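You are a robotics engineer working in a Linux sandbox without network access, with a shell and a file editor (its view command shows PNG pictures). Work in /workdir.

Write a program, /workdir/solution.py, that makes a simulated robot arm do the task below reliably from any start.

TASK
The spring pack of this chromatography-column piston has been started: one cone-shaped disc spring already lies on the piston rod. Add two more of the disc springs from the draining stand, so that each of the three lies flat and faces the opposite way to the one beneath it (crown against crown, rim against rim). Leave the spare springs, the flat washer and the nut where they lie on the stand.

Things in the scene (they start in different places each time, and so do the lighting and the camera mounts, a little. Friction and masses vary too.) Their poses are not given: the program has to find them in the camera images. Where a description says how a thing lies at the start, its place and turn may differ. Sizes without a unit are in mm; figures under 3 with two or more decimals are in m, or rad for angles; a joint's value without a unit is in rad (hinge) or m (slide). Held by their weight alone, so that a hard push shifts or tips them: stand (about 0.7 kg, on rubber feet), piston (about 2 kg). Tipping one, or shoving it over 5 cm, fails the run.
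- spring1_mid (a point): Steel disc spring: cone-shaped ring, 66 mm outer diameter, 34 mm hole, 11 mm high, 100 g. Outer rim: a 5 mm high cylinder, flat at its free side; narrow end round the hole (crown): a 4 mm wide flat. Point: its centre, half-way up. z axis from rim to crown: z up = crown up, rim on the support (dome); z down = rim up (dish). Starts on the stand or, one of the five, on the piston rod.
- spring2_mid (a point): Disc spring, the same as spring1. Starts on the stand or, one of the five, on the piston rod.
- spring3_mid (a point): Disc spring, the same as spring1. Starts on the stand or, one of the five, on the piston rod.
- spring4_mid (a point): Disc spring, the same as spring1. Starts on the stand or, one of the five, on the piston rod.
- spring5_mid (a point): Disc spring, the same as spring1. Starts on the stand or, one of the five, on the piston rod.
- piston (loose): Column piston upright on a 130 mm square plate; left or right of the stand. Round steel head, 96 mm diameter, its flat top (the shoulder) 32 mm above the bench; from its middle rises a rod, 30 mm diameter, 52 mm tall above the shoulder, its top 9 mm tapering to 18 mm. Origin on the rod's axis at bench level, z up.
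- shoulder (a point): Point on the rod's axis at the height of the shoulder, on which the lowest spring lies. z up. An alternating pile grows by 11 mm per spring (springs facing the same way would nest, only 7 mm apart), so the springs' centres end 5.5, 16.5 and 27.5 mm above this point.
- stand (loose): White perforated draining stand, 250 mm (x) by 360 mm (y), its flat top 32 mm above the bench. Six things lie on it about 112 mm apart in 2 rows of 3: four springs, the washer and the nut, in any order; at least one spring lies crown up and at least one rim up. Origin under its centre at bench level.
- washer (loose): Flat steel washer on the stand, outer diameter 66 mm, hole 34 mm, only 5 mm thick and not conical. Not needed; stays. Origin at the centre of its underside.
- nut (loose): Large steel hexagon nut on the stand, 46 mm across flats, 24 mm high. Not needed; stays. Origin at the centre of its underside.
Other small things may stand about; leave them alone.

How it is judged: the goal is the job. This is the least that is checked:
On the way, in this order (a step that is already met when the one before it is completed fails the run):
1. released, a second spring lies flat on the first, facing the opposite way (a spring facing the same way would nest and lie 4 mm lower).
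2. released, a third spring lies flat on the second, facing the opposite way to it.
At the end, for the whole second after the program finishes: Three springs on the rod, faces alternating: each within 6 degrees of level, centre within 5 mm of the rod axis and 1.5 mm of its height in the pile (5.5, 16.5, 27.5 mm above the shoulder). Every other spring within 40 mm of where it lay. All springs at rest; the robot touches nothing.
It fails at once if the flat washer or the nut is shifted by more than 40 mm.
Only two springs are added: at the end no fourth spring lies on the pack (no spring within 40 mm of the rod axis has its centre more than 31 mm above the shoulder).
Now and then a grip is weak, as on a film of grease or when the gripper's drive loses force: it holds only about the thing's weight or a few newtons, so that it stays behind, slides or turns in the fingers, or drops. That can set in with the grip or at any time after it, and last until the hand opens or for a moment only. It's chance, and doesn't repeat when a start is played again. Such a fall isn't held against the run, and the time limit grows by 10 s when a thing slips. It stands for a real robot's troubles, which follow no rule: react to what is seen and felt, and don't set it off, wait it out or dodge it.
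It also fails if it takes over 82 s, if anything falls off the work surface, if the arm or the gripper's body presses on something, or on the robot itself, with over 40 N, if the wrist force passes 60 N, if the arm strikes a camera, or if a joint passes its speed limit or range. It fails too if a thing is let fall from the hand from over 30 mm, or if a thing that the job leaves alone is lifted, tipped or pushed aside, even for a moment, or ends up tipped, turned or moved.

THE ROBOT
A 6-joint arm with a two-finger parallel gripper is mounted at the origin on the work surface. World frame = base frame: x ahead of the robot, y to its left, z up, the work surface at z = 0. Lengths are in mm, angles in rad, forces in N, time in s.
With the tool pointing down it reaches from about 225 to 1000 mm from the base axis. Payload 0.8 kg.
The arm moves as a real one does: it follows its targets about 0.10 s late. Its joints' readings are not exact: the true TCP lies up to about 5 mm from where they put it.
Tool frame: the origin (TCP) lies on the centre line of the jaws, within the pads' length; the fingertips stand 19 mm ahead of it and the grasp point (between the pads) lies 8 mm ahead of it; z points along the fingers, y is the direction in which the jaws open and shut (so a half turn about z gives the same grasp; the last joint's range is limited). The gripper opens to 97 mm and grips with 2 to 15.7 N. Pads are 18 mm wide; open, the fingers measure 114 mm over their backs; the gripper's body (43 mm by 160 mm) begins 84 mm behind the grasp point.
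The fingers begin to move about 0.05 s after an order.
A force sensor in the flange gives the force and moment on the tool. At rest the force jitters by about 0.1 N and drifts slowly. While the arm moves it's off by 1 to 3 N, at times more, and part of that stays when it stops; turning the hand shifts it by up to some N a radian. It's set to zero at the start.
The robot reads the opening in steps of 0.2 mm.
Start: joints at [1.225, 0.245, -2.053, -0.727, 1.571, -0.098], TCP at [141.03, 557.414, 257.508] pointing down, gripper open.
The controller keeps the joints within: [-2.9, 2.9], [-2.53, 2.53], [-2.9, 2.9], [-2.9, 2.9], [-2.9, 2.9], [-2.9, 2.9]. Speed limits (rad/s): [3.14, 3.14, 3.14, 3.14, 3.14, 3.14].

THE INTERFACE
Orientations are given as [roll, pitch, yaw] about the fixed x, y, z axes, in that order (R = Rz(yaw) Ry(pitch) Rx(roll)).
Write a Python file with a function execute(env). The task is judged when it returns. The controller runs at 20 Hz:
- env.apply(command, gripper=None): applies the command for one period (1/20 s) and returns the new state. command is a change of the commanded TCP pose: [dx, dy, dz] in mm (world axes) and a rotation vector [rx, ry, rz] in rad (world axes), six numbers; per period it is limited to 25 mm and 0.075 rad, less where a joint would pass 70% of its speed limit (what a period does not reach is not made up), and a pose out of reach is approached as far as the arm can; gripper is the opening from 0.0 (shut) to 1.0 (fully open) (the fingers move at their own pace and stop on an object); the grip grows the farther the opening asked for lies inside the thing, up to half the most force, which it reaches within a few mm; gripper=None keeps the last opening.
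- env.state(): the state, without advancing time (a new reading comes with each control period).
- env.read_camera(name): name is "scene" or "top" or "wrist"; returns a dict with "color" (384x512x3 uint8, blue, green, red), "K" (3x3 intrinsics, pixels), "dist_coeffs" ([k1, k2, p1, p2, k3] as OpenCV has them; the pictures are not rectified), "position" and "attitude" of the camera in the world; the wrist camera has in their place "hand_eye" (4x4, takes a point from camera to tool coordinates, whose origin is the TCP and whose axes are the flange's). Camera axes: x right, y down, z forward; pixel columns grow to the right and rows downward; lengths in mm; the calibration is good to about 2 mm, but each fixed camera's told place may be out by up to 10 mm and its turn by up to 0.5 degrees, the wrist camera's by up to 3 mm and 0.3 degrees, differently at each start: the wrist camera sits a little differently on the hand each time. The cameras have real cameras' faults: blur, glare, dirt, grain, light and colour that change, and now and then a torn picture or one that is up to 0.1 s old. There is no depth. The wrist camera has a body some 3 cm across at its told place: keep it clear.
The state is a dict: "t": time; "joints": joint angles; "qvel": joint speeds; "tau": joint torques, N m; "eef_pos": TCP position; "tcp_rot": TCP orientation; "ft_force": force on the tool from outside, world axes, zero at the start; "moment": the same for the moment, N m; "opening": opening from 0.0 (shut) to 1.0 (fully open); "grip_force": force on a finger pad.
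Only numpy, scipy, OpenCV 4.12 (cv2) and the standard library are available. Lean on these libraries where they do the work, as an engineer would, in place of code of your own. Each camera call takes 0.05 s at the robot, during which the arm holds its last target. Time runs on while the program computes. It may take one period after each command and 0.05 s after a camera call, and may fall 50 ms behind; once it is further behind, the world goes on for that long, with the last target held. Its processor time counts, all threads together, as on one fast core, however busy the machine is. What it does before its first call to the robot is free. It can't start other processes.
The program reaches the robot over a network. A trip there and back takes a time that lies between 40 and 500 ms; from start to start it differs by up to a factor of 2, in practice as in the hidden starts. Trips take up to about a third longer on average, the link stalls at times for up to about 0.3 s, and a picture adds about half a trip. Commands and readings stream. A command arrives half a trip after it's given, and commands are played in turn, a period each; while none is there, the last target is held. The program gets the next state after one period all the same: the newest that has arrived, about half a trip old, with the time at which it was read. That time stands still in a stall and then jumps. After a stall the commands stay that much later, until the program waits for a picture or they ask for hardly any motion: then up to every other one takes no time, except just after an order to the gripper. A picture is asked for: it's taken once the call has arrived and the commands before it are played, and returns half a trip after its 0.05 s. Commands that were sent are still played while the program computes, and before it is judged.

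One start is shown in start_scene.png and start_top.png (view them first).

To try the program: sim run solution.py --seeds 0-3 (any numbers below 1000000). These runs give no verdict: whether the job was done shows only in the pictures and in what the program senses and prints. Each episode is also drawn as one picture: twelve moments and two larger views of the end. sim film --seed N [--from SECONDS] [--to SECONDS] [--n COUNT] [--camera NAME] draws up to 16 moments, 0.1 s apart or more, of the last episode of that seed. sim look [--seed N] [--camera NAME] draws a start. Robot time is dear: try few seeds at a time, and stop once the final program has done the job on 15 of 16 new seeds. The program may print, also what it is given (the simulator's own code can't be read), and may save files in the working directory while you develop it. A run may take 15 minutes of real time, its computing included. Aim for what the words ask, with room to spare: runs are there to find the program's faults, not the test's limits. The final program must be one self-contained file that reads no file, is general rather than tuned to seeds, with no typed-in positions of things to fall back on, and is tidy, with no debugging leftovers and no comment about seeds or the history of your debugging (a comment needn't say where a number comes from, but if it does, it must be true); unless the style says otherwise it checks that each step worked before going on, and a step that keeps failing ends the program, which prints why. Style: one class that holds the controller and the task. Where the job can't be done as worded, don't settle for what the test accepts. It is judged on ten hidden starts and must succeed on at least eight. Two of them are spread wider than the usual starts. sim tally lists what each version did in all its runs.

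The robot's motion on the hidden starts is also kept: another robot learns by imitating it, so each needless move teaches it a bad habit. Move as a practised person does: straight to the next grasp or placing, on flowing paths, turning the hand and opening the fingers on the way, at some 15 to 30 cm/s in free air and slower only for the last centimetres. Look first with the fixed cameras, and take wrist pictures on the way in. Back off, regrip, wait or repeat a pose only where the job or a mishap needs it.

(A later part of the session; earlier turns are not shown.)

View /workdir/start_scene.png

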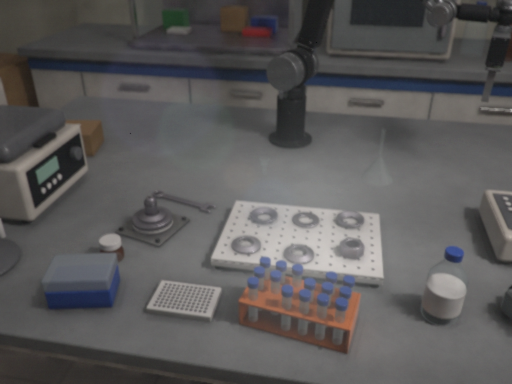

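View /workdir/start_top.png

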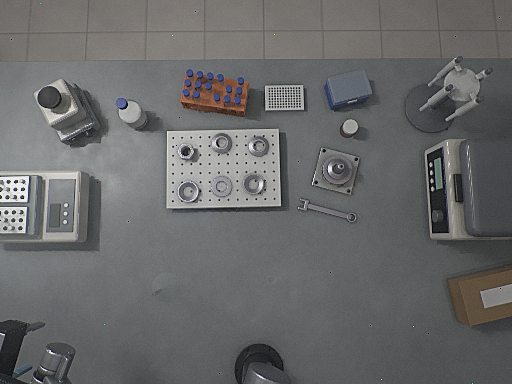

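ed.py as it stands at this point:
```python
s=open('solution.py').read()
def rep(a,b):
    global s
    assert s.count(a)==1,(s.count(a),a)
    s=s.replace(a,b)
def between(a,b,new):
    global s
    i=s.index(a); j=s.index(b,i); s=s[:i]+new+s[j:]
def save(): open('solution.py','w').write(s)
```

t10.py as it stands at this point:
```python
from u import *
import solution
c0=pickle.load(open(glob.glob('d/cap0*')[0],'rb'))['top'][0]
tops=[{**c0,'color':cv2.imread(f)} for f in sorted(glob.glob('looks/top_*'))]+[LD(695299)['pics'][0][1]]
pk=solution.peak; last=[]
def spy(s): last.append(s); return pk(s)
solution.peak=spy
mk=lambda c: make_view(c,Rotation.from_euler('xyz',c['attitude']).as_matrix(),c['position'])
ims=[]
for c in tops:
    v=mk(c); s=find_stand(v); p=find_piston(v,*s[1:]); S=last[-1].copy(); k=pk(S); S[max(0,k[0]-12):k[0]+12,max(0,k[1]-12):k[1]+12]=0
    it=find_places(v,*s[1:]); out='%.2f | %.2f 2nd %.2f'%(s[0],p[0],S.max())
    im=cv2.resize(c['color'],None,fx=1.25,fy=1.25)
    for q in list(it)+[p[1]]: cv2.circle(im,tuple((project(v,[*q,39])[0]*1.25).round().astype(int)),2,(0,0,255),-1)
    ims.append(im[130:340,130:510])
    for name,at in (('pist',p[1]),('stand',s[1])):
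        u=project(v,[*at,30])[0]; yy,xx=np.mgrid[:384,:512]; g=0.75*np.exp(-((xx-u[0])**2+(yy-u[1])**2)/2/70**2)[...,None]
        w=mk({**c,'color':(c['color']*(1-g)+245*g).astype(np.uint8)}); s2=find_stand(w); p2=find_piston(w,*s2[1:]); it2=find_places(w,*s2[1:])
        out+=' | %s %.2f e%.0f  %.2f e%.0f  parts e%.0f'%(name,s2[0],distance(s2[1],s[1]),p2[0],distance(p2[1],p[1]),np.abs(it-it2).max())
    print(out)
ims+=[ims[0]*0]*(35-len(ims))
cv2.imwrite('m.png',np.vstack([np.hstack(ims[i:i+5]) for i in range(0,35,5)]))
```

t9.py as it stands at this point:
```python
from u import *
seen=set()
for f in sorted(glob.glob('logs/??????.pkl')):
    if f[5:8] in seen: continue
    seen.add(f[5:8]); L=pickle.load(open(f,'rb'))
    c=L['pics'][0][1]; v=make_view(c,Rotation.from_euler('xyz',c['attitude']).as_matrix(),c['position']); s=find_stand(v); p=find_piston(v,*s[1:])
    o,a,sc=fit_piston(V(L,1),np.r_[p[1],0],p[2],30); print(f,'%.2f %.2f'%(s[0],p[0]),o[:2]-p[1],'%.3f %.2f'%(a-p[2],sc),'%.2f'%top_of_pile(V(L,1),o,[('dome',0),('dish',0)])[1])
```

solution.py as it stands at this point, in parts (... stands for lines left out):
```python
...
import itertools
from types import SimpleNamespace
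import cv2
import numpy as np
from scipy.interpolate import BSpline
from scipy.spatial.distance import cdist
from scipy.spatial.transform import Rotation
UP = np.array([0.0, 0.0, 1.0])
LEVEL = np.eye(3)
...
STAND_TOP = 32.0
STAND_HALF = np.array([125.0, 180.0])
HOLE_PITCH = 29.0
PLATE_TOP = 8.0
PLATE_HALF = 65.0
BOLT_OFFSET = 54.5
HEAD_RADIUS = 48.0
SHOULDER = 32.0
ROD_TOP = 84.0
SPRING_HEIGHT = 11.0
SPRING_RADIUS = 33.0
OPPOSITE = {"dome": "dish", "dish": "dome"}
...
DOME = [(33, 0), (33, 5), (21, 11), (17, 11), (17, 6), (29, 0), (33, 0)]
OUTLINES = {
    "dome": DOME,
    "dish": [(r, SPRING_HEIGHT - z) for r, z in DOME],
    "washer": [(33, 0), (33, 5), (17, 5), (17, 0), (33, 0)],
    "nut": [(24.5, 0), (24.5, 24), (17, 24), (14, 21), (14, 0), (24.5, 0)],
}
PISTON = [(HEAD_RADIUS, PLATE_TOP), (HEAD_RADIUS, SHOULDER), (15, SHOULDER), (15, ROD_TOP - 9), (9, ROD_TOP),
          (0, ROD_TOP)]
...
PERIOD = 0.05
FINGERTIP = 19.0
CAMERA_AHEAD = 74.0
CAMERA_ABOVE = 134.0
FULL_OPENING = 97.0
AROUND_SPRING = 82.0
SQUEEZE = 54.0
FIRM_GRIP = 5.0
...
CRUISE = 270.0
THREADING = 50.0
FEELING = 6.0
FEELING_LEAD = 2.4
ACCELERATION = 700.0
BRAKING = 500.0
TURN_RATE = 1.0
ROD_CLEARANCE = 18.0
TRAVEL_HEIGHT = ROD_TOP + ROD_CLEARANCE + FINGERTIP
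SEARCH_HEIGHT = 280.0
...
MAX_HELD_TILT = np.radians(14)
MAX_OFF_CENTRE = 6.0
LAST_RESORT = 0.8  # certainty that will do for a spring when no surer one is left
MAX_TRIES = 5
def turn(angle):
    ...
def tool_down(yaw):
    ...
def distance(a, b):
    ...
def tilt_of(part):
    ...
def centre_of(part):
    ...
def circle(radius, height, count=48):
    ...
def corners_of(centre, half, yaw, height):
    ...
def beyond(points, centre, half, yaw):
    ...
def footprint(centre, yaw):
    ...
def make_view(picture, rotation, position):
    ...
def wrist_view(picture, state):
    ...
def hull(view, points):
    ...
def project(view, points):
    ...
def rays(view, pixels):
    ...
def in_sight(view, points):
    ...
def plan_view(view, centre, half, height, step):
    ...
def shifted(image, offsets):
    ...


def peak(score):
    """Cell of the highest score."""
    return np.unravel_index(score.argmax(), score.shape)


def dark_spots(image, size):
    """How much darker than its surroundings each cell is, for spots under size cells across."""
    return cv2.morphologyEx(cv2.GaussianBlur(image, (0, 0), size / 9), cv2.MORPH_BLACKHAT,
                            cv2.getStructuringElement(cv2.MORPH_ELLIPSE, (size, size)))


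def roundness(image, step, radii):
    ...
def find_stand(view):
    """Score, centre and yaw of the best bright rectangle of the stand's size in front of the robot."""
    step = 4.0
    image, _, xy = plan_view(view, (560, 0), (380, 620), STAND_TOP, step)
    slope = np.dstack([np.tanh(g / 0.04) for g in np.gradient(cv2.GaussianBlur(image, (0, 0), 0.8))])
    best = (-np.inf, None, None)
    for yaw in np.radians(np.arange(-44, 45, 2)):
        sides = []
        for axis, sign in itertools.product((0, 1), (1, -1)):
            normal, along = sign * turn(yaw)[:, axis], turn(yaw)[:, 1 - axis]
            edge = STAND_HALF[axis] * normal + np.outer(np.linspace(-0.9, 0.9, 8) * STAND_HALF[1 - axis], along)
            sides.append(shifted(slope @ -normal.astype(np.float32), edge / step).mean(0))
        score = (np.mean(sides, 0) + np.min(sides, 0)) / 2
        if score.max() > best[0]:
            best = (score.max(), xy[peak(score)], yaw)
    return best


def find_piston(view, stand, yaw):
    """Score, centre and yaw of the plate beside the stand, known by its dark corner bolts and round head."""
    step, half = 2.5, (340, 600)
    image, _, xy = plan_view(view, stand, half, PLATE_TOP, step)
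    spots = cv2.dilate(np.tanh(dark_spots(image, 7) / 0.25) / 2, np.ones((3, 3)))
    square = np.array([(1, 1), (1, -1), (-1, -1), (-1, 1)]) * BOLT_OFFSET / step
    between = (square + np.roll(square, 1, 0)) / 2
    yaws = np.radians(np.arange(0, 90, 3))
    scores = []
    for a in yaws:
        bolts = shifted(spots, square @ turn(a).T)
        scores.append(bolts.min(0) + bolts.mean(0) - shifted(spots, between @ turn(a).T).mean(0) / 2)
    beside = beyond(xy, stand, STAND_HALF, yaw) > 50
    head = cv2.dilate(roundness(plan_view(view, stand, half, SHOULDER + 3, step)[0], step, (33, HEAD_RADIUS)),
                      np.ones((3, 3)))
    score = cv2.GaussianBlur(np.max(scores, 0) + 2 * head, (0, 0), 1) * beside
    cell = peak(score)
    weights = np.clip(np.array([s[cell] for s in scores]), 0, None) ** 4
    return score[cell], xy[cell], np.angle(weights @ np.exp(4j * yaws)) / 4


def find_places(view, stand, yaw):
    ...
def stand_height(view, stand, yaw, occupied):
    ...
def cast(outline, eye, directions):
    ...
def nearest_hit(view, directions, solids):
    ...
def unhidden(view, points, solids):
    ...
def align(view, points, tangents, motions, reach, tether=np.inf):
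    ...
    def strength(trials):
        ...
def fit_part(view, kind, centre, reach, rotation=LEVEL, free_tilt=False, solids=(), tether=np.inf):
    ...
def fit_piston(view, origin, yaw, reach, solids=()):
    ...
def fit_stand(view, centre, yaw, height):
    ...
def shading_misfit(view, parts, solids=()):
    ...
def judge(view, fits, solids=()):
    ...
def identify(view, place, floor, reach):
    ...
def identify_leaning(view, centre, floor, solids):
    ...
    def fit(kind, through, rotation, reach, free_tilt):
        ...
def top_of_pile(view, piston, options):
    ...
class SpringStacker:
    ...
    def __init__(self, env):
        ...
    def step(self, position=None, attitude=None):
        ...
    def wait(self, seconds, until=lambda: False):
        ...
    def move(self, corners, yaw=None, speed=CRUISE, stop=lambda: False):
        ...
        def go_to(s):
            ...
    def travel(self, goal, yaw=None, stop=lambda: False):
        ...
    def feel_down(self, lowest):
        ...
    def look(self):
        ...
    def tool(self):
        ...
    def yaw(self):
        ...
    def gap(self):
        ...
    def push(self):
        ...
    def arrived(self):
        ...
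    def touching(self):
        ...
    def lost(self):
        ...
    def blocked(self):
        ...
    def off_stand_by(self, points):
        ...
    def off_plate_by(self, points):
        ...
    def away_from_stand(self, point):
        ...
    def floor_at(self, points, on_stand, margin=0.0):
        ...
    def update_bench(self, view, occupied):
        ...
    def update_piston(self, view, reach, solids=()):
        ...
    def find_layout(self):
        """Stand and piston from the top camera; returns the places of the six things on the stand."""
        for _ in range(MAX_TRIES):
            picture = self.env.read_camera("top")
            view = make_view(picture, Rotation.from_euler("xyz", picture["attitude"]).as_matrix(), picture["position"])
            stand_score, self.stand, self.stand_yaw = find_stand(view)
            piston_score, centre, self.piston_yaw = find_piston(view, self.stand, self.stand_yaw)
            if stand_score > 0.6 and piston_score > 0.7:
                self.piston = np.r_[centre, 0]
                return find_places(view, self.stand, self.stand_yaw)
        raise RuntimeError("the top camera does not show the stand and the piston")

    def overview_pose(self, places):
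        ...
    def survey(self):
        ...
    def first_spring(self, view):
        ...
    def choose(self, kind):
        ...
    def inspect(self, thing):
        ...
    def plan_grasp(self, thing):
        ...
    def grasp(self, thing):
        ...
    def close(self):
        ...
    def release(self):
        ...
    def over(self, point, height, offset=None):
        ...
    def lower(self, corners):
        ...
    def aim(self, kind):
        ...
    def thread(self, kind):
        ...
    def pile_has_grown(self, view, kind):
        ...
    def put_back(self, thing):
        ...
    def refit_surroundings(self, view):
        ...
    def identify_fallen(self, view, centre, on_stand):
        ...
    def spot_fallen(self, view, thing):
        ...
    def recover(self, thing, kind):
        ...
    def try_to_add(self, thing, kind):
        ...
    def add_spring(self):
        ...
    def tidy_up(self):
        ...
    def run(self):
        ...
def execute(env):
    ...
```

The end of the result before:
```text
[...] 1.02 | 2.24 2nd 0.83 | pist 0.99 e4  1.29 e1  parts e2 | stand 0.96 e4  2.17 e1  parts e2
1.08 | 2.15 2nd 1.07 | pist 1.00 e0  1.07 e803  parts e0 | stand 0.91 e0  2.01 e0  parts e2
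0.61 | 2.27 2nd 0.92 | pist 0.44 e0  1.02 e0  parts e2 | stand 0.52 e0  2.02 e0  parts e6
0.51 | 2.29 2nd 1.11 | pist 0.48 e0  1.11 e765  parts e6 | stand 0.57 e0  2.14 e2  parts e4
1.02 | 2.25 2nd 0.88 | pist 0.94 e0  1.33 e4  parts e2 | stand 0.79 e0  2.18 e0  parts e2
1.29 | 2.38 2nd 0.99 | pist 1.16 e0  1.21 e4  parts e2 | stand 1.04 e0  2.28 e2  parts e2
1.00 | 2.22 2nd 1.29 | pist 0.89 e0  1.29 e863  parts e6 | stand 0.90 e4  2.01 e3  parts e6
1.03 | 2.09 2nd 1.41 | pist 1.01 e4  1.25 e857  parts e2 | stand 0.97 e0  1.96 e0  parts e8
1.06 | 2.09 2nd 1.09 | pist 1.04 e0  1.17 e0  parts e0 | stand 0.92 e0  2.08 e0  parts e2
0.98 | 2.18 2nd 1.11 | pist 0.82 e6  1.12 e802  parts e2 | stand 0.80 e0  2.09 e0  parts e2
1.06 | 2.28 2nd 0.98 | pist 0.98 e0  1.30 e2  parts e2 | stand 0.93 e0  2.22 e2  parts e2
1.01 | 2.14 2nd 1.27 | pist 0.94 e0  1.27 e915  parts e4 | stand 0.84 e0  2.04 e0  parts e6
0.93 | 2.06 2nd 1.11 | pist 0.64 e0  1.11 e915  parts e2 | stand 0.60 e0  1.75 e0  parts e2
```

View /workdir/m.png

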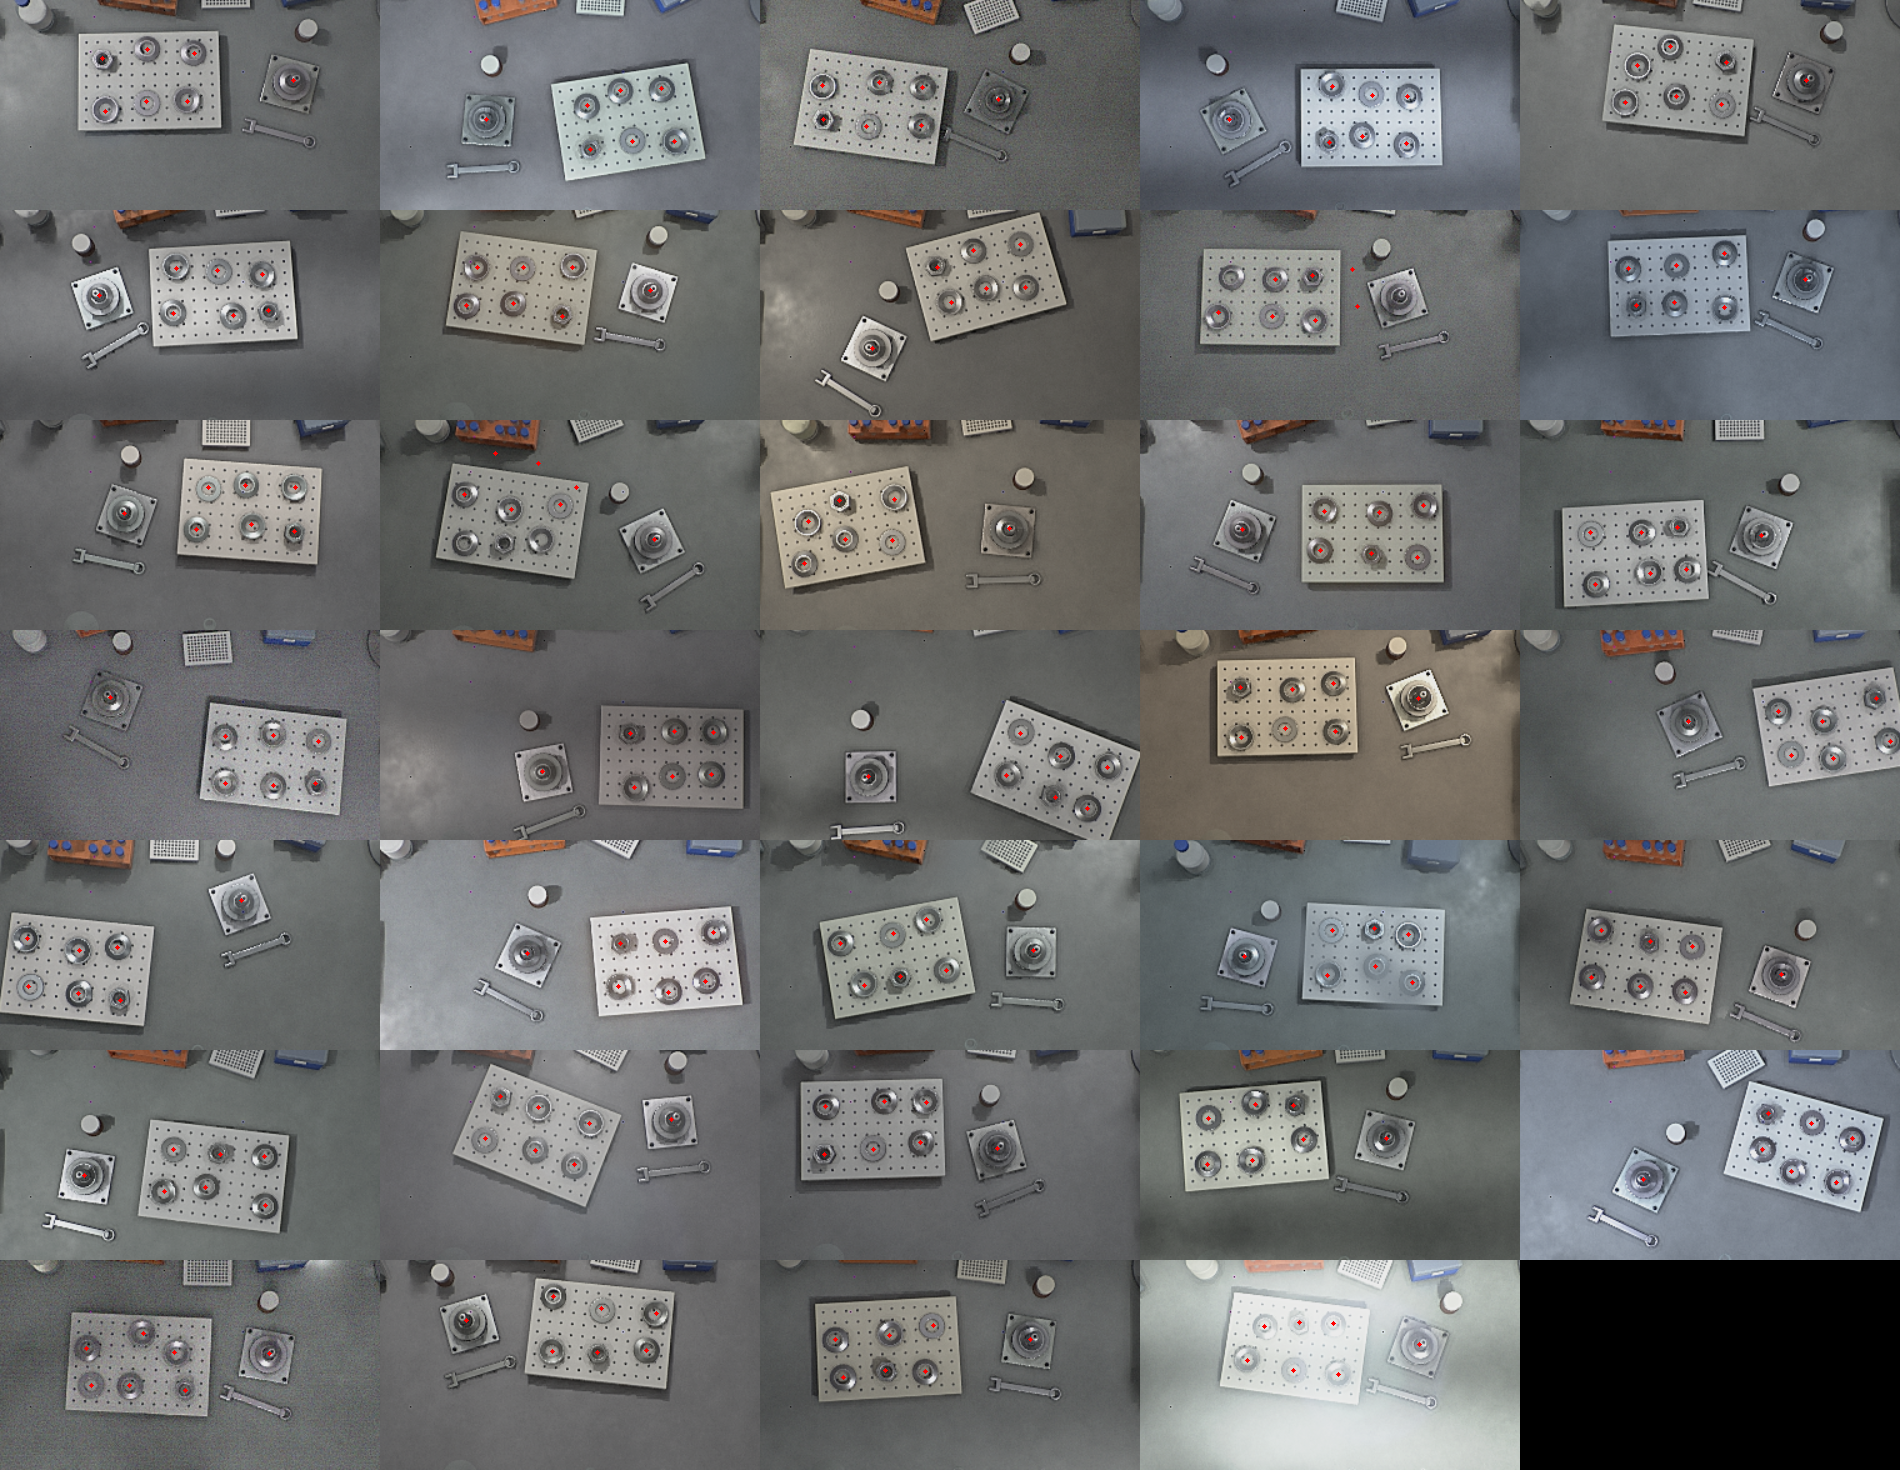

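```bash
cd /workdir; python3 - <<'E'
from ed import *
rep("np.tanh(g / 0.04) for g in np.gradient(cv2.GaussianBlur(image, (0, 0), 0.8))","np.tanh(g / 0.025) for g in np.gradient(cv2.GaussianBlur(image, (0, 0), 1.5))")
rep('''def dark_spots(''','''def even_contrast(image):
    """The image's detail at about the same contrast everywhere, glare or not."""
    detail = image - cv2.GaussianBlur(image, (0, 0), 8)
    return 0.15 * detail / (np.sqrt(cv2.GaussianBlur(detail ** 2, (0, 0), 14)) + 0.03)


def dark_spots(''')
rep("dark_spots(image, 7) / 0.25","dark_spots(even_contrast(image), 7) / 0.25")
rep("""    head = cv2.dilate(roundness(plan_view(view, stand, half, SHOULDER + 3, step)[0], step, (33, HEAD_RADIUS)),
                      np.ones((3, 3)))
""","""    image = even_contrast(plan_view(view, stand, half, SHOULDER + 3, step)[0])
    head = cv2.dilate(roundness(image, step, (SPRING_RADIUS, HEAD_RADIUS)), np.ones((3, 3)))
""")
save()
E
OMP_NUM_THREADS=1 python3 t10.py; python3 t9.py
```

```text
1.00 | 2.21 2nd 1.09 | pist 0.99 e0  1.81 e0  parts e0 | stand 0.93 e0  2.19 e0  parts e2
1.04 | 2.14 2nd 0.89 | pist 1.00 e0  1.79 e0  parts e2 | stand 0.93 e0  2.12 e0  parts e2
1.08 | 1.84 2nd 0.92 | pist 1.02 e4  1.43 e2  parts e4 | stand 0.94 e0  1.80 e0  parts e8
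1.00 | 2.07 2nd 1.05 | pist 0.95 e4  1.77 e2  parts e4 | stand 0.94 e0  2.06 e0  parts e4
1.05 | 2.12 2nd 0.86 | pist 0.96 e0  1.71 e0  parts e6 | stand 0.86 e4  2.08 e2  parts e6
1.02 | 2.18 2nd 0.90 | pist 0.95 e0  2.06 e0  parts e0 | stand 0.95 e0  2.19 e0  parts e6
1.01 | 2.44 2nd 1.09 | pist 0.88 e0  2.28 e0  parts e2 | stand 0.84 e0  2.43 e0  parts e2
1.19 | 2.38 2nd 0.92 | pist 1.07 e6  2.24 e2  parts e6 | stand 1.03 e4  2.39 e2  parts e6
0.85 | 2.17 2nd 1.00 | pist 0.77 e4  1.98 e1  parts e0 | stand 0.71 e4  2.19 e1  parts e0
1.00 | 2.04 2nd 1.08 | pist 0.84 e4  1.69 e3  parts e2 | stand 0.89 e0  1.99 e2  parts e2
1.01 | 2.14 2nd 0.98 | pist 0.91 e0  1.87 e0  parts e2 | stand 0.88 e0  2.13 e0  parts e6
1.02 | 2.15 2nd 1.15 | pist 0.86 e6  1.93 e2  parts e6 | stand 0.82 e0  2.16 e0  parts e2
1.11 | 2.03 2nd 1.03 | pist 1.07 e0  1.68 e0  parts e2 | stand 0.95 e4  2.04 e1  parts e4
1.00 | 2.13 2nd 0.76 | pist 0.88 e4  1.96 e1  parts e2 | stand 0.89 e0  2.13 e0  parts e2
1.02 | 2.05 2nd 0.99 | pist 0.96 e4  1.82 e2  parts e0 | stand 0.94 e4  2.03 e2  parts e6
1.01 | 1.89 2nd 0.78 | pist 0.96 e0  1.50 e2  parts e0 | stand 0.83 e0  1.88 e0  parts e2
1.00 | 2.34 2nd 0.81 | pist 0.78 e0  2.05 e0  parts e0 | stand 0.82 e0  2.33 e0  parts e0
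1.31 | 2.14 2nd 0.76 | pist 1.27 e0  1.92 e2  parts e2 | stand 1.13 e4  2.15 e1  parts e4
1.00 | 2.09 2nd 1.16 | pist 0.91 e0  1.95 e2  parts e0 | stand 0.92 e0  2.11 e2  parts e4
1.09 | 2.03 2nd 0.81 | pist 1.01 e4  1.67 e3  parts e2 | stand 0.95 e0  2.00 e0  parts e6
1.06 | 2.17 2nd 0.88 | pist 1.03 e0  1.95 e0  parts e0 | stand 0.97 e0  2.17 e0  parts e6
1.03 | 2.13 2nd 0.65 | pist 0.98 e4  1.95 e1  parts e2 | stand 0.96 e0  2.13 e0  parts e2
1.10 | 2.09 2nd 1.04 | pist 1.00 e0  1.83 e0  parts e0 | stand 0.94 e0  2.08 e0  parts e2
0.91 | 2.16 2nd 0.91 | pist 0.74 e6  1.85 e2  parts e2 | stand 0.74 e0  2.12 e0  parts e6
0.94 | 2.13 2nd 1.14 | pist 0.75 e0  1.84 e2  parts e6 | stand 0.80 e0  2.11 e0  parts e4
1.05 | 2.07 2nd 0.73 | pist 0.93 e0  1.92 e4  parts e2 | stand 0.89 e0  2.07 e2  parts e2
1.27 | 2.29 2nd 0.92 | pist 1.11 e0  2.04 e0  parts e2 | stand 0.99 e0  2.27 e2  parts e2
1.00 | 2.09 2nd 1.17 | pist 0.85 e0  1.76 e2  parts e6 | stand 0.92 e4  2.09 e2  parts e6
1.03 | 2.00 2nd 1.09 | pist 1.01 e0  1.73 e0  parts e2 | stand 0.98 e4  1.99 e1  parts e8
1.19 | 2.01 2nd 0.87 | pist 1.13 e0  1.85 e0  parts e0 | stand 1.02 e0  2.02 e0  parts e2
1.02 | 2.14 2nd 0.95 | pist 0.93 e4  1.88 e1  parts e2 | stand 0.89 e0  2.12 e0  parts e2
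1.06 | 2.19 2nd 0.87 | pist 0.97 e4  2.03 e2  parts e2 | stand 0.93 e4  2.21 e2  parts e2
1.02 | 2.05 2nd 1.16 | pist 0.94 e6  1.72 e2  parts e4 | stand 0.90 e0  2.06 e0  parts e6
0.90 | 2.10 2nd 1.15 | pist 0.63 e4  1.73 e1  parts e2 | stand 0.58 e0  2.05 e0  parts e2
logs/202358.pkl 1.04 2.17 [ 5.4  -4.02] -0.015 1.22 1.60
logs/210958.pkl 1.06 2.06 [  6.14 -11.19] 0.002 1.22 1.40
logs/339740.pkl 1.01 1.77 [7.29 5.13] 0.022 0.87 0.96
logs/346959.pkl 1.03 1.93 [-10.8  -12.51] -0.007 1.44 0.93
logs/484895.pkl 1.06 2.01 [-0.49 -6.93] 0.008 0.92 0.91
logs/554897.pkl 1.00 1.94 [ 14.76 -13.08] -0.007 1.23 1.72
logs/681246.pkl 1.04 1.95 [-9.09 -6.19] 0.020 1.29 0.91
logs/695299.pkl 0.90 2.10 [10.56 -5.16] 0.007 1.17 1.01
logs/725145.pkl 1.04 2.00 [3.05 6.46] 0.004 1.16 1.06
logs/764884.pkl 1.08 2.03 [-4.09 -9.16] 0.012 1.08 0.60
logs/911952.pkl 1.05 1.99 [ 4.42 -9.36] 0.005 1.18 1.51
logs/934063.pkl 1.08 2.33 [ 3.5  -5.08] 0.000 1.36 0.63
```

```bash
cd /workdir; sed -i 's/stand_score > 0.6 and piston_score > 0.7/stand_score > 0.5 and piston_score > 1.25/' solution.py; awk 'length>120{print FILENAME": "FNR}' solution.py; sim run solution.py --seeds 100-107
```

```text
seed 100: ran (25.91 s, 1.54 s of it while the program computed)
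  peaks (forces smoothed over 0.04 s; joint_speed as a share of its limit): {'wrist_N': 13.3, 'joint_speed': 0.17}
  printed:
    Done: the pack is dome, dish, dome.
seed 101: ran (26.54 s, 1.4 s of it while the program computed)
  peaks (forces smoothed over 0.04 s; joint_speed as a share of its limit): {'wrist_N': 18.31, 'joint_speed': 0.21}
  printed:
    Done: the pack is dome, dish, dome.
seed 102: ran (25.32 s, 1.38 s of it while the program computed)
  peaks (forces smoothed over 0.04 s; joint_speed as a share of its limit): {'wrist_N': 9.71, 'joint_speed': 0.2}
  printed:
    Done: the pack is dome, dish, dome.
seed 103: ran (27.05 s, 0.82 s of it while the program computed)
  peaks (forces smoothed over 0.04 s; joint_speed as a share of its limit): {'wrist_N': 19.16, 'joint_speed': 0.26}
  printed:
    Done: the pack is dish, dome, dish.
seed 104: ran (25.32 s, 0.51 s of it while the program computed)
  peaks (forces smoothed over 0.04 s; joint_speed as a share of its limit): {'wrist_N': 18.46, 'joint_speed': 0.19}
  printed:
    Done: the pack is dome, dish, dome.
seed 105: ran (25.57 s, 0.86 s of it while the program computed)
  peaks (forces smoothed over 0.04 s; joint_speed as a share of its limit): {'wrist_N': 13.39, 'joint_speed': 0.22}
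  printed:
    Done: the pack is dome, dish, dome.
seed 106: ran (28.12 s, 1.01 s of it while the program computed)
  peaks (forces smoothed over 0.04 s; joint_speed as a share of its limit): {'wrist_N': 18.44, 'joint_speed': 0.19}
  printed:
    Done: the pack is dome, dish, dome.
seed 107: ran (25.43 s, 1.07 s of it while the program computed)
  peaks (forces smoothed over 0.04 s; joint_speed as a share of its limit): {'wrist_N': 12.5, 'joint_speed': 0.17}
  printed:
    Done: the pack is dome, dish, dome.
seed 100 drawn, picture: /workdir/pics/film_45_100.png
seed 101 drawn, picture: /workdir/pics/film_45_101.png
seed 102 drawn, picture: /workdir/pics/film_45_102.png
seed 103 drawn, picture: /workdir/pics/film_45_103.png
seed 104 drawn, picture: /workdir/pics/film_45_104.png
seed 105 drawn, picture: /workdir/pics/film_45_105.png
seed 106 drawn, picture: /workdir/pics/film_45_106.png
seed 107 drawn, picture: /workdir/pics/film_45_107.png
8 run
```

```bash
cd /workdir; sim run solution.py --seeds 108-115 | grep -v drawn; sim tally | tail -3; python3 -c "
import cv2,glob,numpy as np
for n,r in (('m',range(100,108)),('m2',range(108,116))):
  ims=[cv2.imread(glob.glob('pics/film_*_%d.png'%s)[0])[675:] for s in r]
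  ims=[np.hstack([i[60:400,130:500],cv2.resize(i[80:330,720:1090],None,fx=1.36,fy=1.36)]) for i in ims]
  cv2.imwrite(n+'.png',np.vstack([np.hstack(ims[k:k+2]) for k in range(0,8,2)]))"
```

View /workdir/m.png

View /workdir/m2.png

```text
seed 108: ran (24.27 s, 0.59 s of it while the program computed)
  peaks (forces smoothed over 0.04 s; joint_speed as a share of its limit): {'wrist_N': 16.34, 'joint_speed': 0.17}
  printed:
    Done: the pack is dome, dish, dome.
seed 109: ran (26.21 s, 1.27 s of it while the program computed)
  peaks (forces smoothed over 0.04 s; joint_speed as a share of its limit): {'wrist_N': 16.53, 'joint_speed': 0.2}
  printed:
    Done: the pack is dome, dish, dome.
seed 110: ran (25.44 s, 1.19 s of it while the program computed)
  peaks (forces smoothed over 0.04 s; joint_speed as a share of its limit): {'wrist_N': 15.69, 'joint_speed': 0.23}
  printed:
    Done: the pack is dome, dish, dome.
seed 111: ran (24.8 s, 0.74 s of it while the program computed)
  peaks (forces smoothed over 0.04 s; joint_speed as a share of its limit): {'wrist_N': 12.96, 'joint_speed': 0.24}
  printed:
    Done: the pack is dome, dish, dome.
seed 112: ran (24.82 s, 0.5 s of it while the program computed)
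  peaks (forces smoothed over 0.04 s; joint_speed as a share of its limit): {'wrist_N': 17.76, 'joint_speed': 0.21}
  printed:
    Done: the pack is dome, dish, dome.
seed 113: ran (24.22 s, 0.68 s of it while the program computed)
  peaks (forces smoothed over 0.04 s; joint_speed as a share of its limit): {'wrist_N': 23.18, 'joint_speed': 0.23}
  printed:
    Done: the pack is dish, dome, dish.
seed 114: ran (25.17 s, 0.7 s of it while the program computed)
  peaks (forces smoothed over 0.04 s; joint_speed as a share of its limit): {'wrist_N': 14.64, 'joint_speed': 0.23}
  printed:
    Done: the pack is dome, dish, dome.
seed 115: ran (22.72 s, 0.64 s of it while the program computed)
  peaks (forces smoothed over 0.04 s; joint_speed as a share of its limit): {'wrist_N': 10.87, 'joint_speed': 0.18}
  printed:
    Done: the pack is dish, dome, dish.
8 run
version 17, devf.py: 1 runs, on seeds 16; peak wrist force 23 N, highest fall 1 mm, largest shift of a thing to be left alone 0 mm
version 18, dev.py: 4 runs, on seeds 16-19; peak wrist force 20 N, highest fall 0 mm, largest shift of a thing to be left alone 0 mm
version 19, solution.py as it stands: 16 runs, on seeds 100-115; peak wrist force 23 N, highest fall 0 mm, largest shift of a thing to be left alone 0 mm
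```

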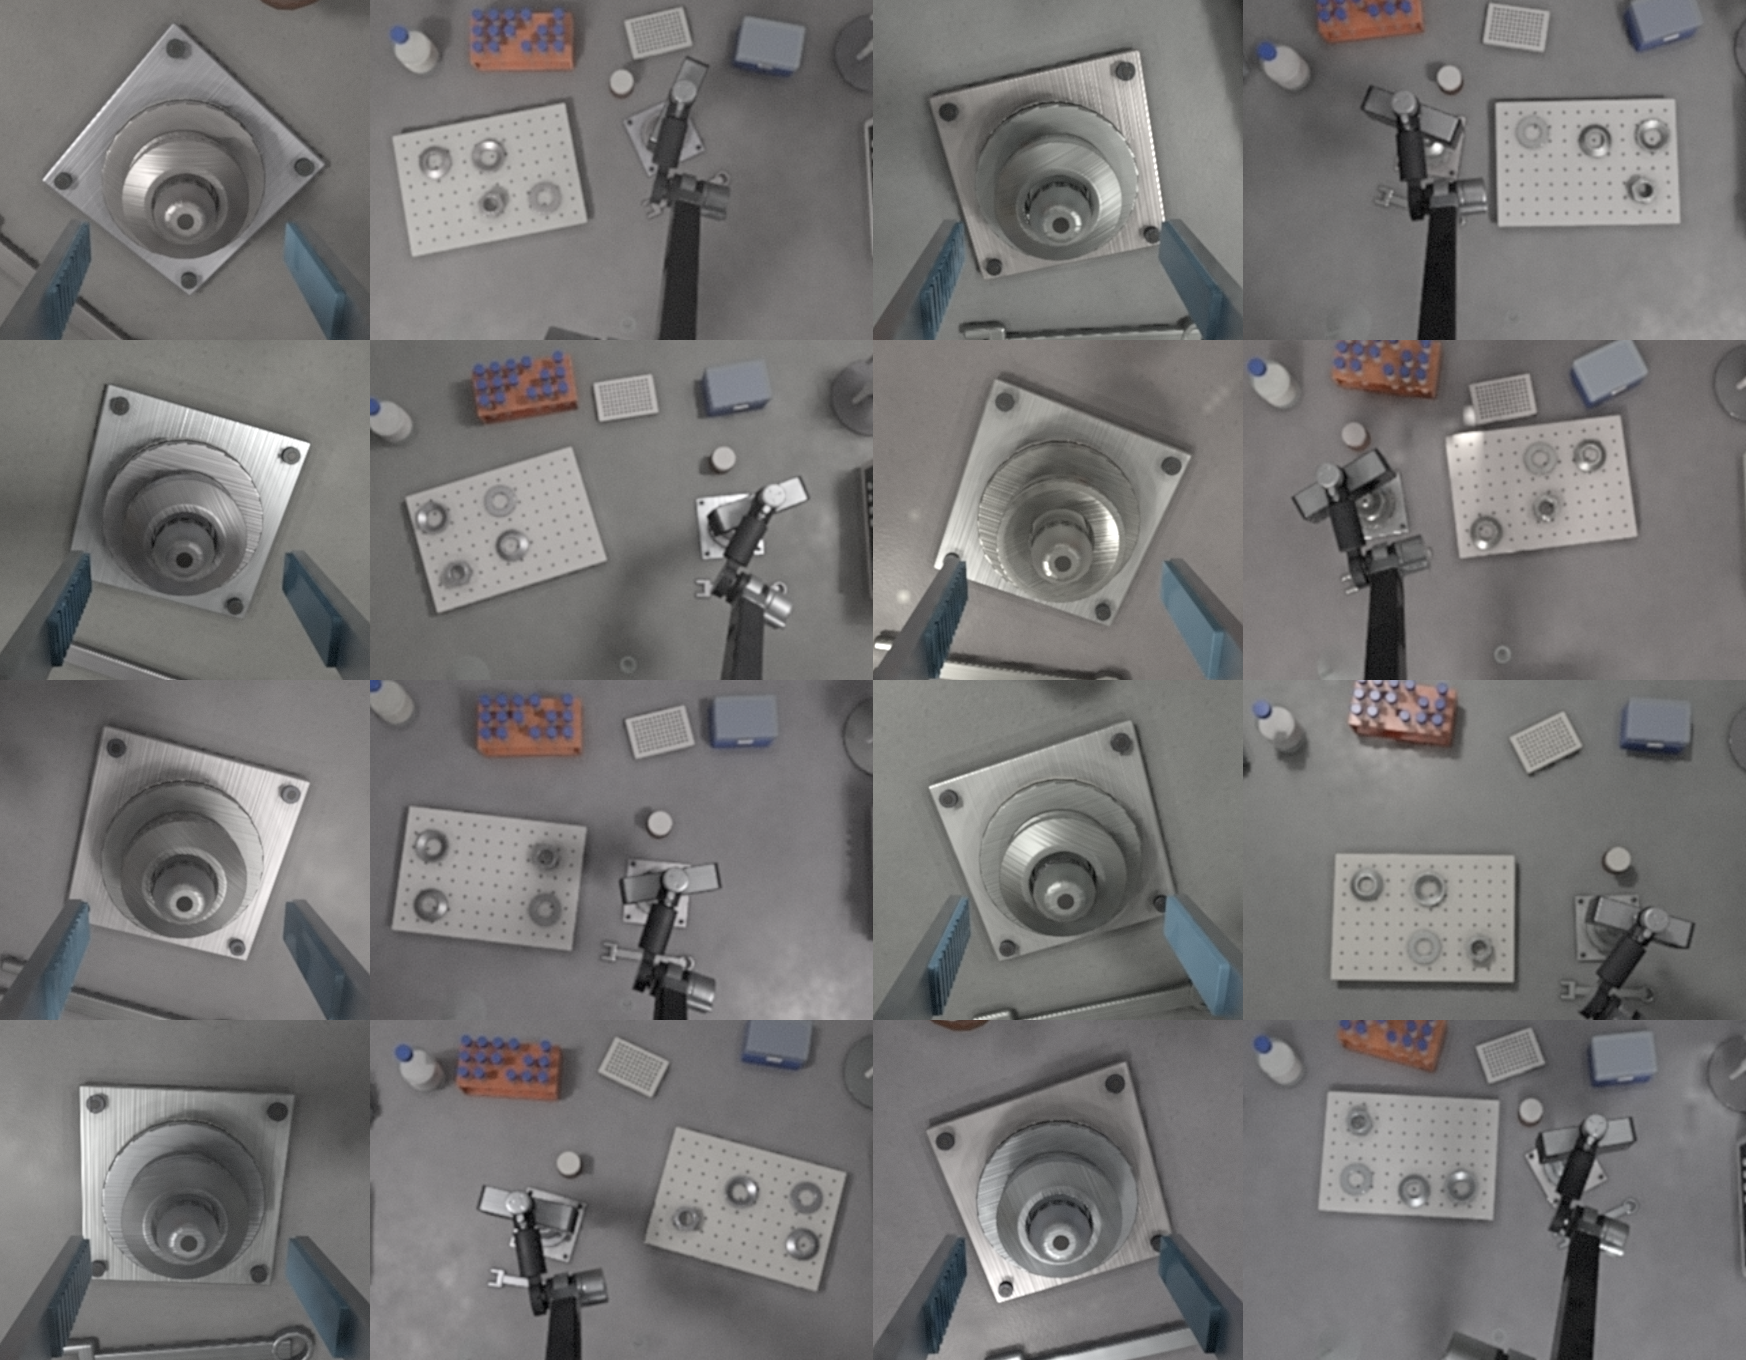

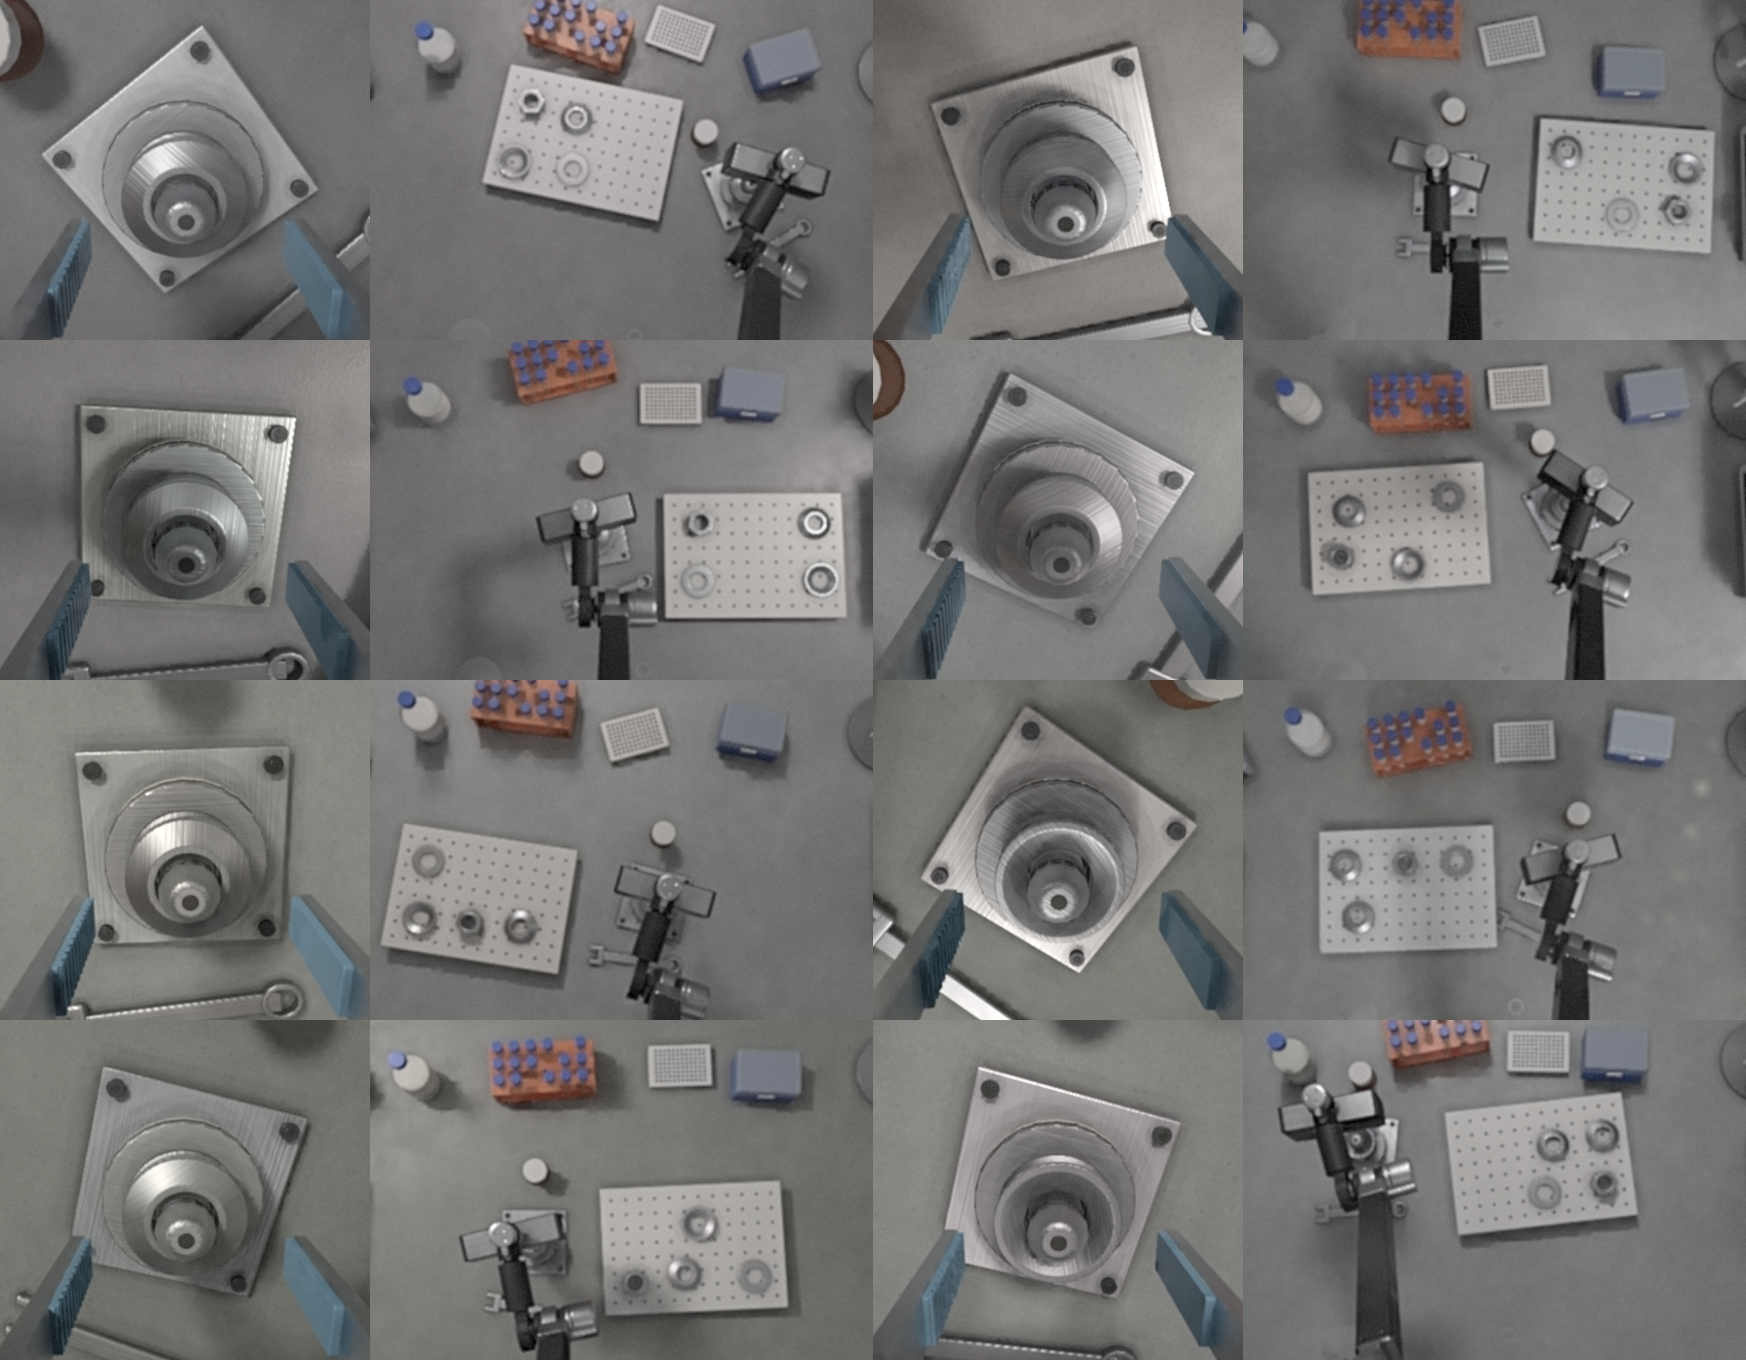

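```bash
cd /workdir; for s in $(seq 100 115); do p=$(sim film --seed $s --from 4.4 --to 4.4 --n 1 --camera wrist | awk '{print $2}'); cp $p looks/w_$s.png; done; python3 -c "
import cv2,numpy as np
ims=[cv2.imread('looks/w_%d.png'%s) for s in range(100,116)]; print(ims[0].shape)
ims=[i[:, :int(np.where(i.max((0,2))>0)[0].max())+1] for i in ims]
ims=[cv2.resize(i,(500,375),interpolation=cv2.INTER_CUBIC)[:280] for i in ims]
cv2.imwrite('m.png',np.vstack([np.hstack(ims[k:k+4]) for k in range(0,16,4)]))
import re,ast
s=open('solution.py').read(); t=ast.parse(s)
names=[n.name for n in ast.walk(t) if isinstance(n,ast.FunctionDef)]+[x.id for n in t.body if isinstance(n,ast.Assign) for x in n.targets]
print([n for n in names if len(re.findall(r'\b%s\b'%n,s))<2], len(s.splitlines()))"; grep -n -i -e seed -e 'open(' -e print solution.py
```

View /workdir/m.png

```text
(450, 1200, 3)
['execute', '__init__'] 1051
114:def footprint(centre, yaw):
790:            fingers = footprint(spot, yaw)
813:        fingers = footprint(spot, yaw)
970:        print(f"The spring left the fingers at {self.state['t']:.1f} s.")
1002:            print("The spring is not held well enough: taking it anew.")
1009:            print("The spring does not go onto the rod as it is held: setting it down to grasp it anew.")
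1043:            print(f"Done: the pack is {', '.join(self.pile)}.")
1045:            print(f"Stopped: {reason}.")
```

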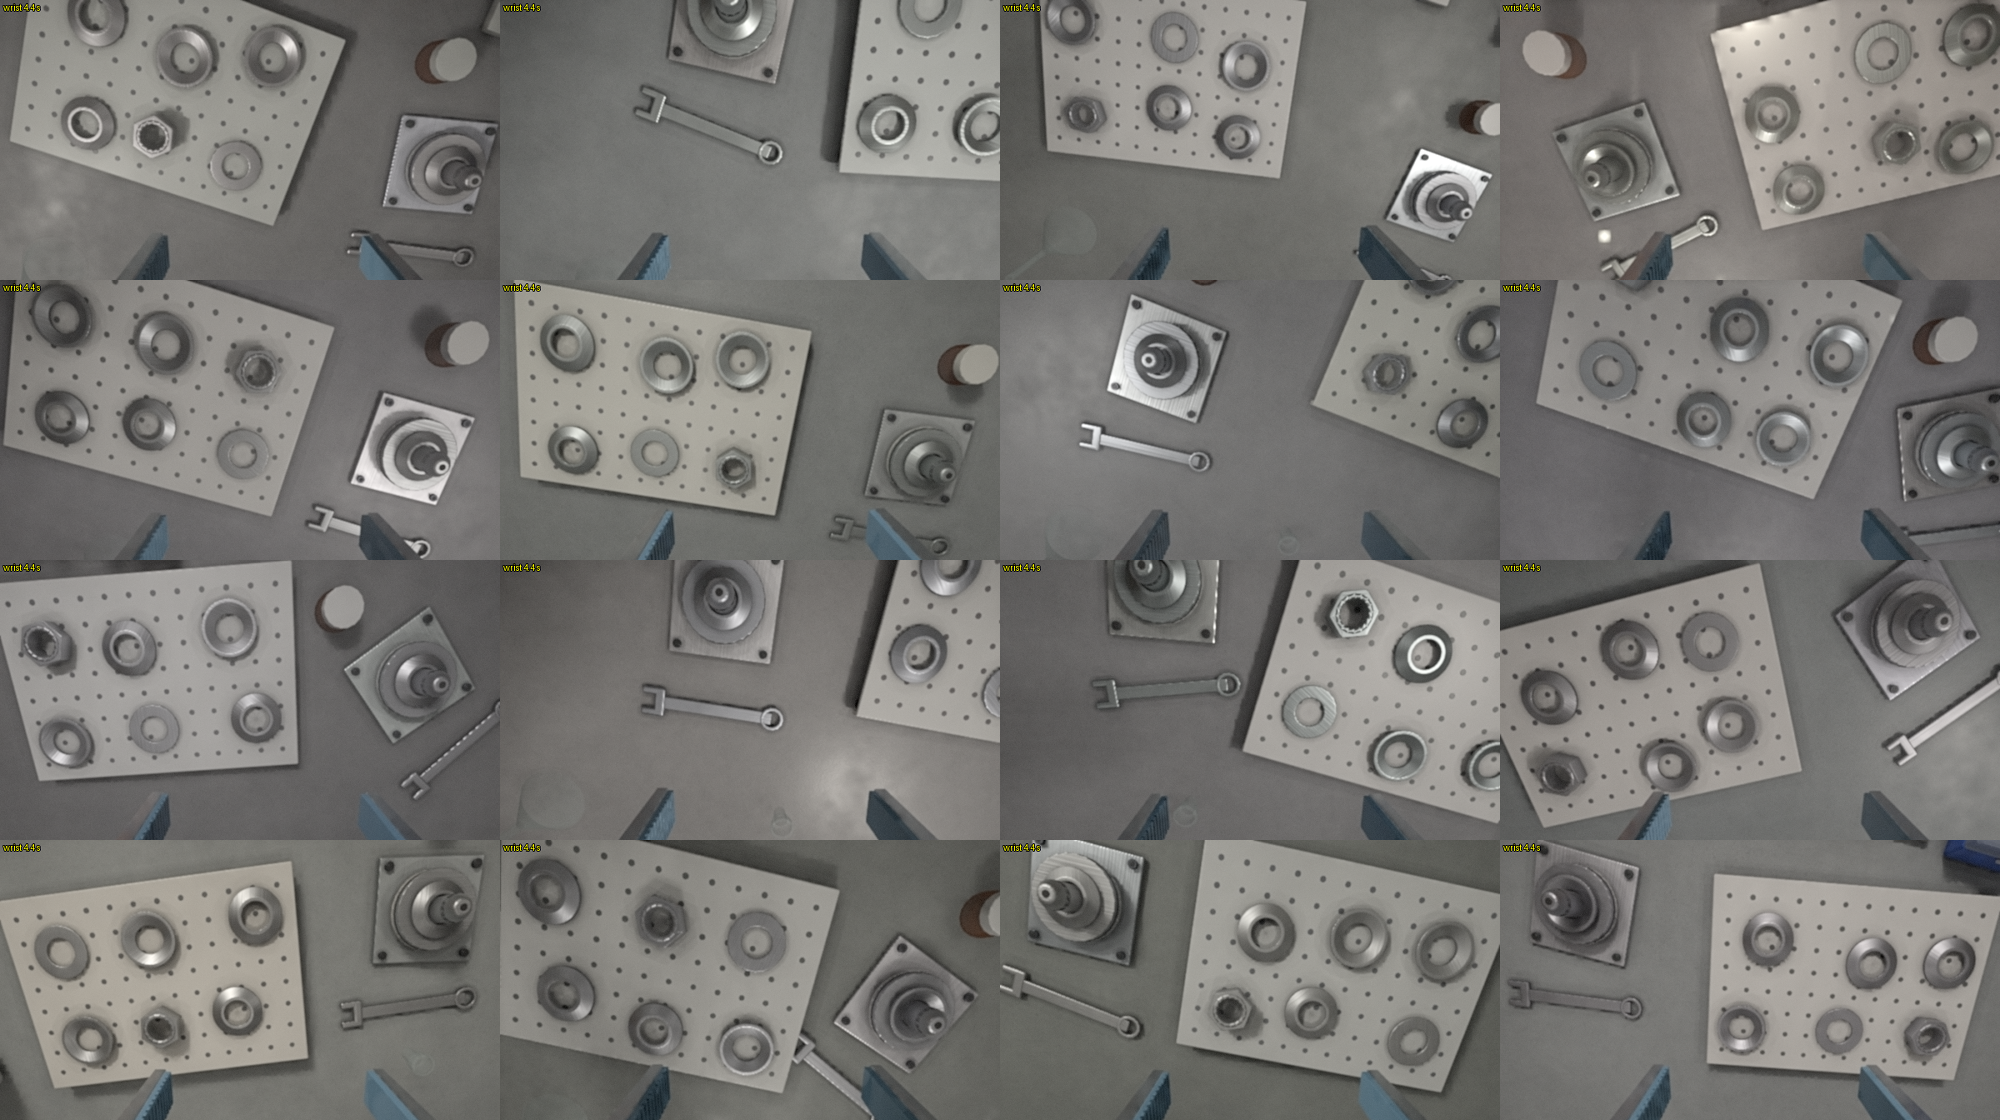

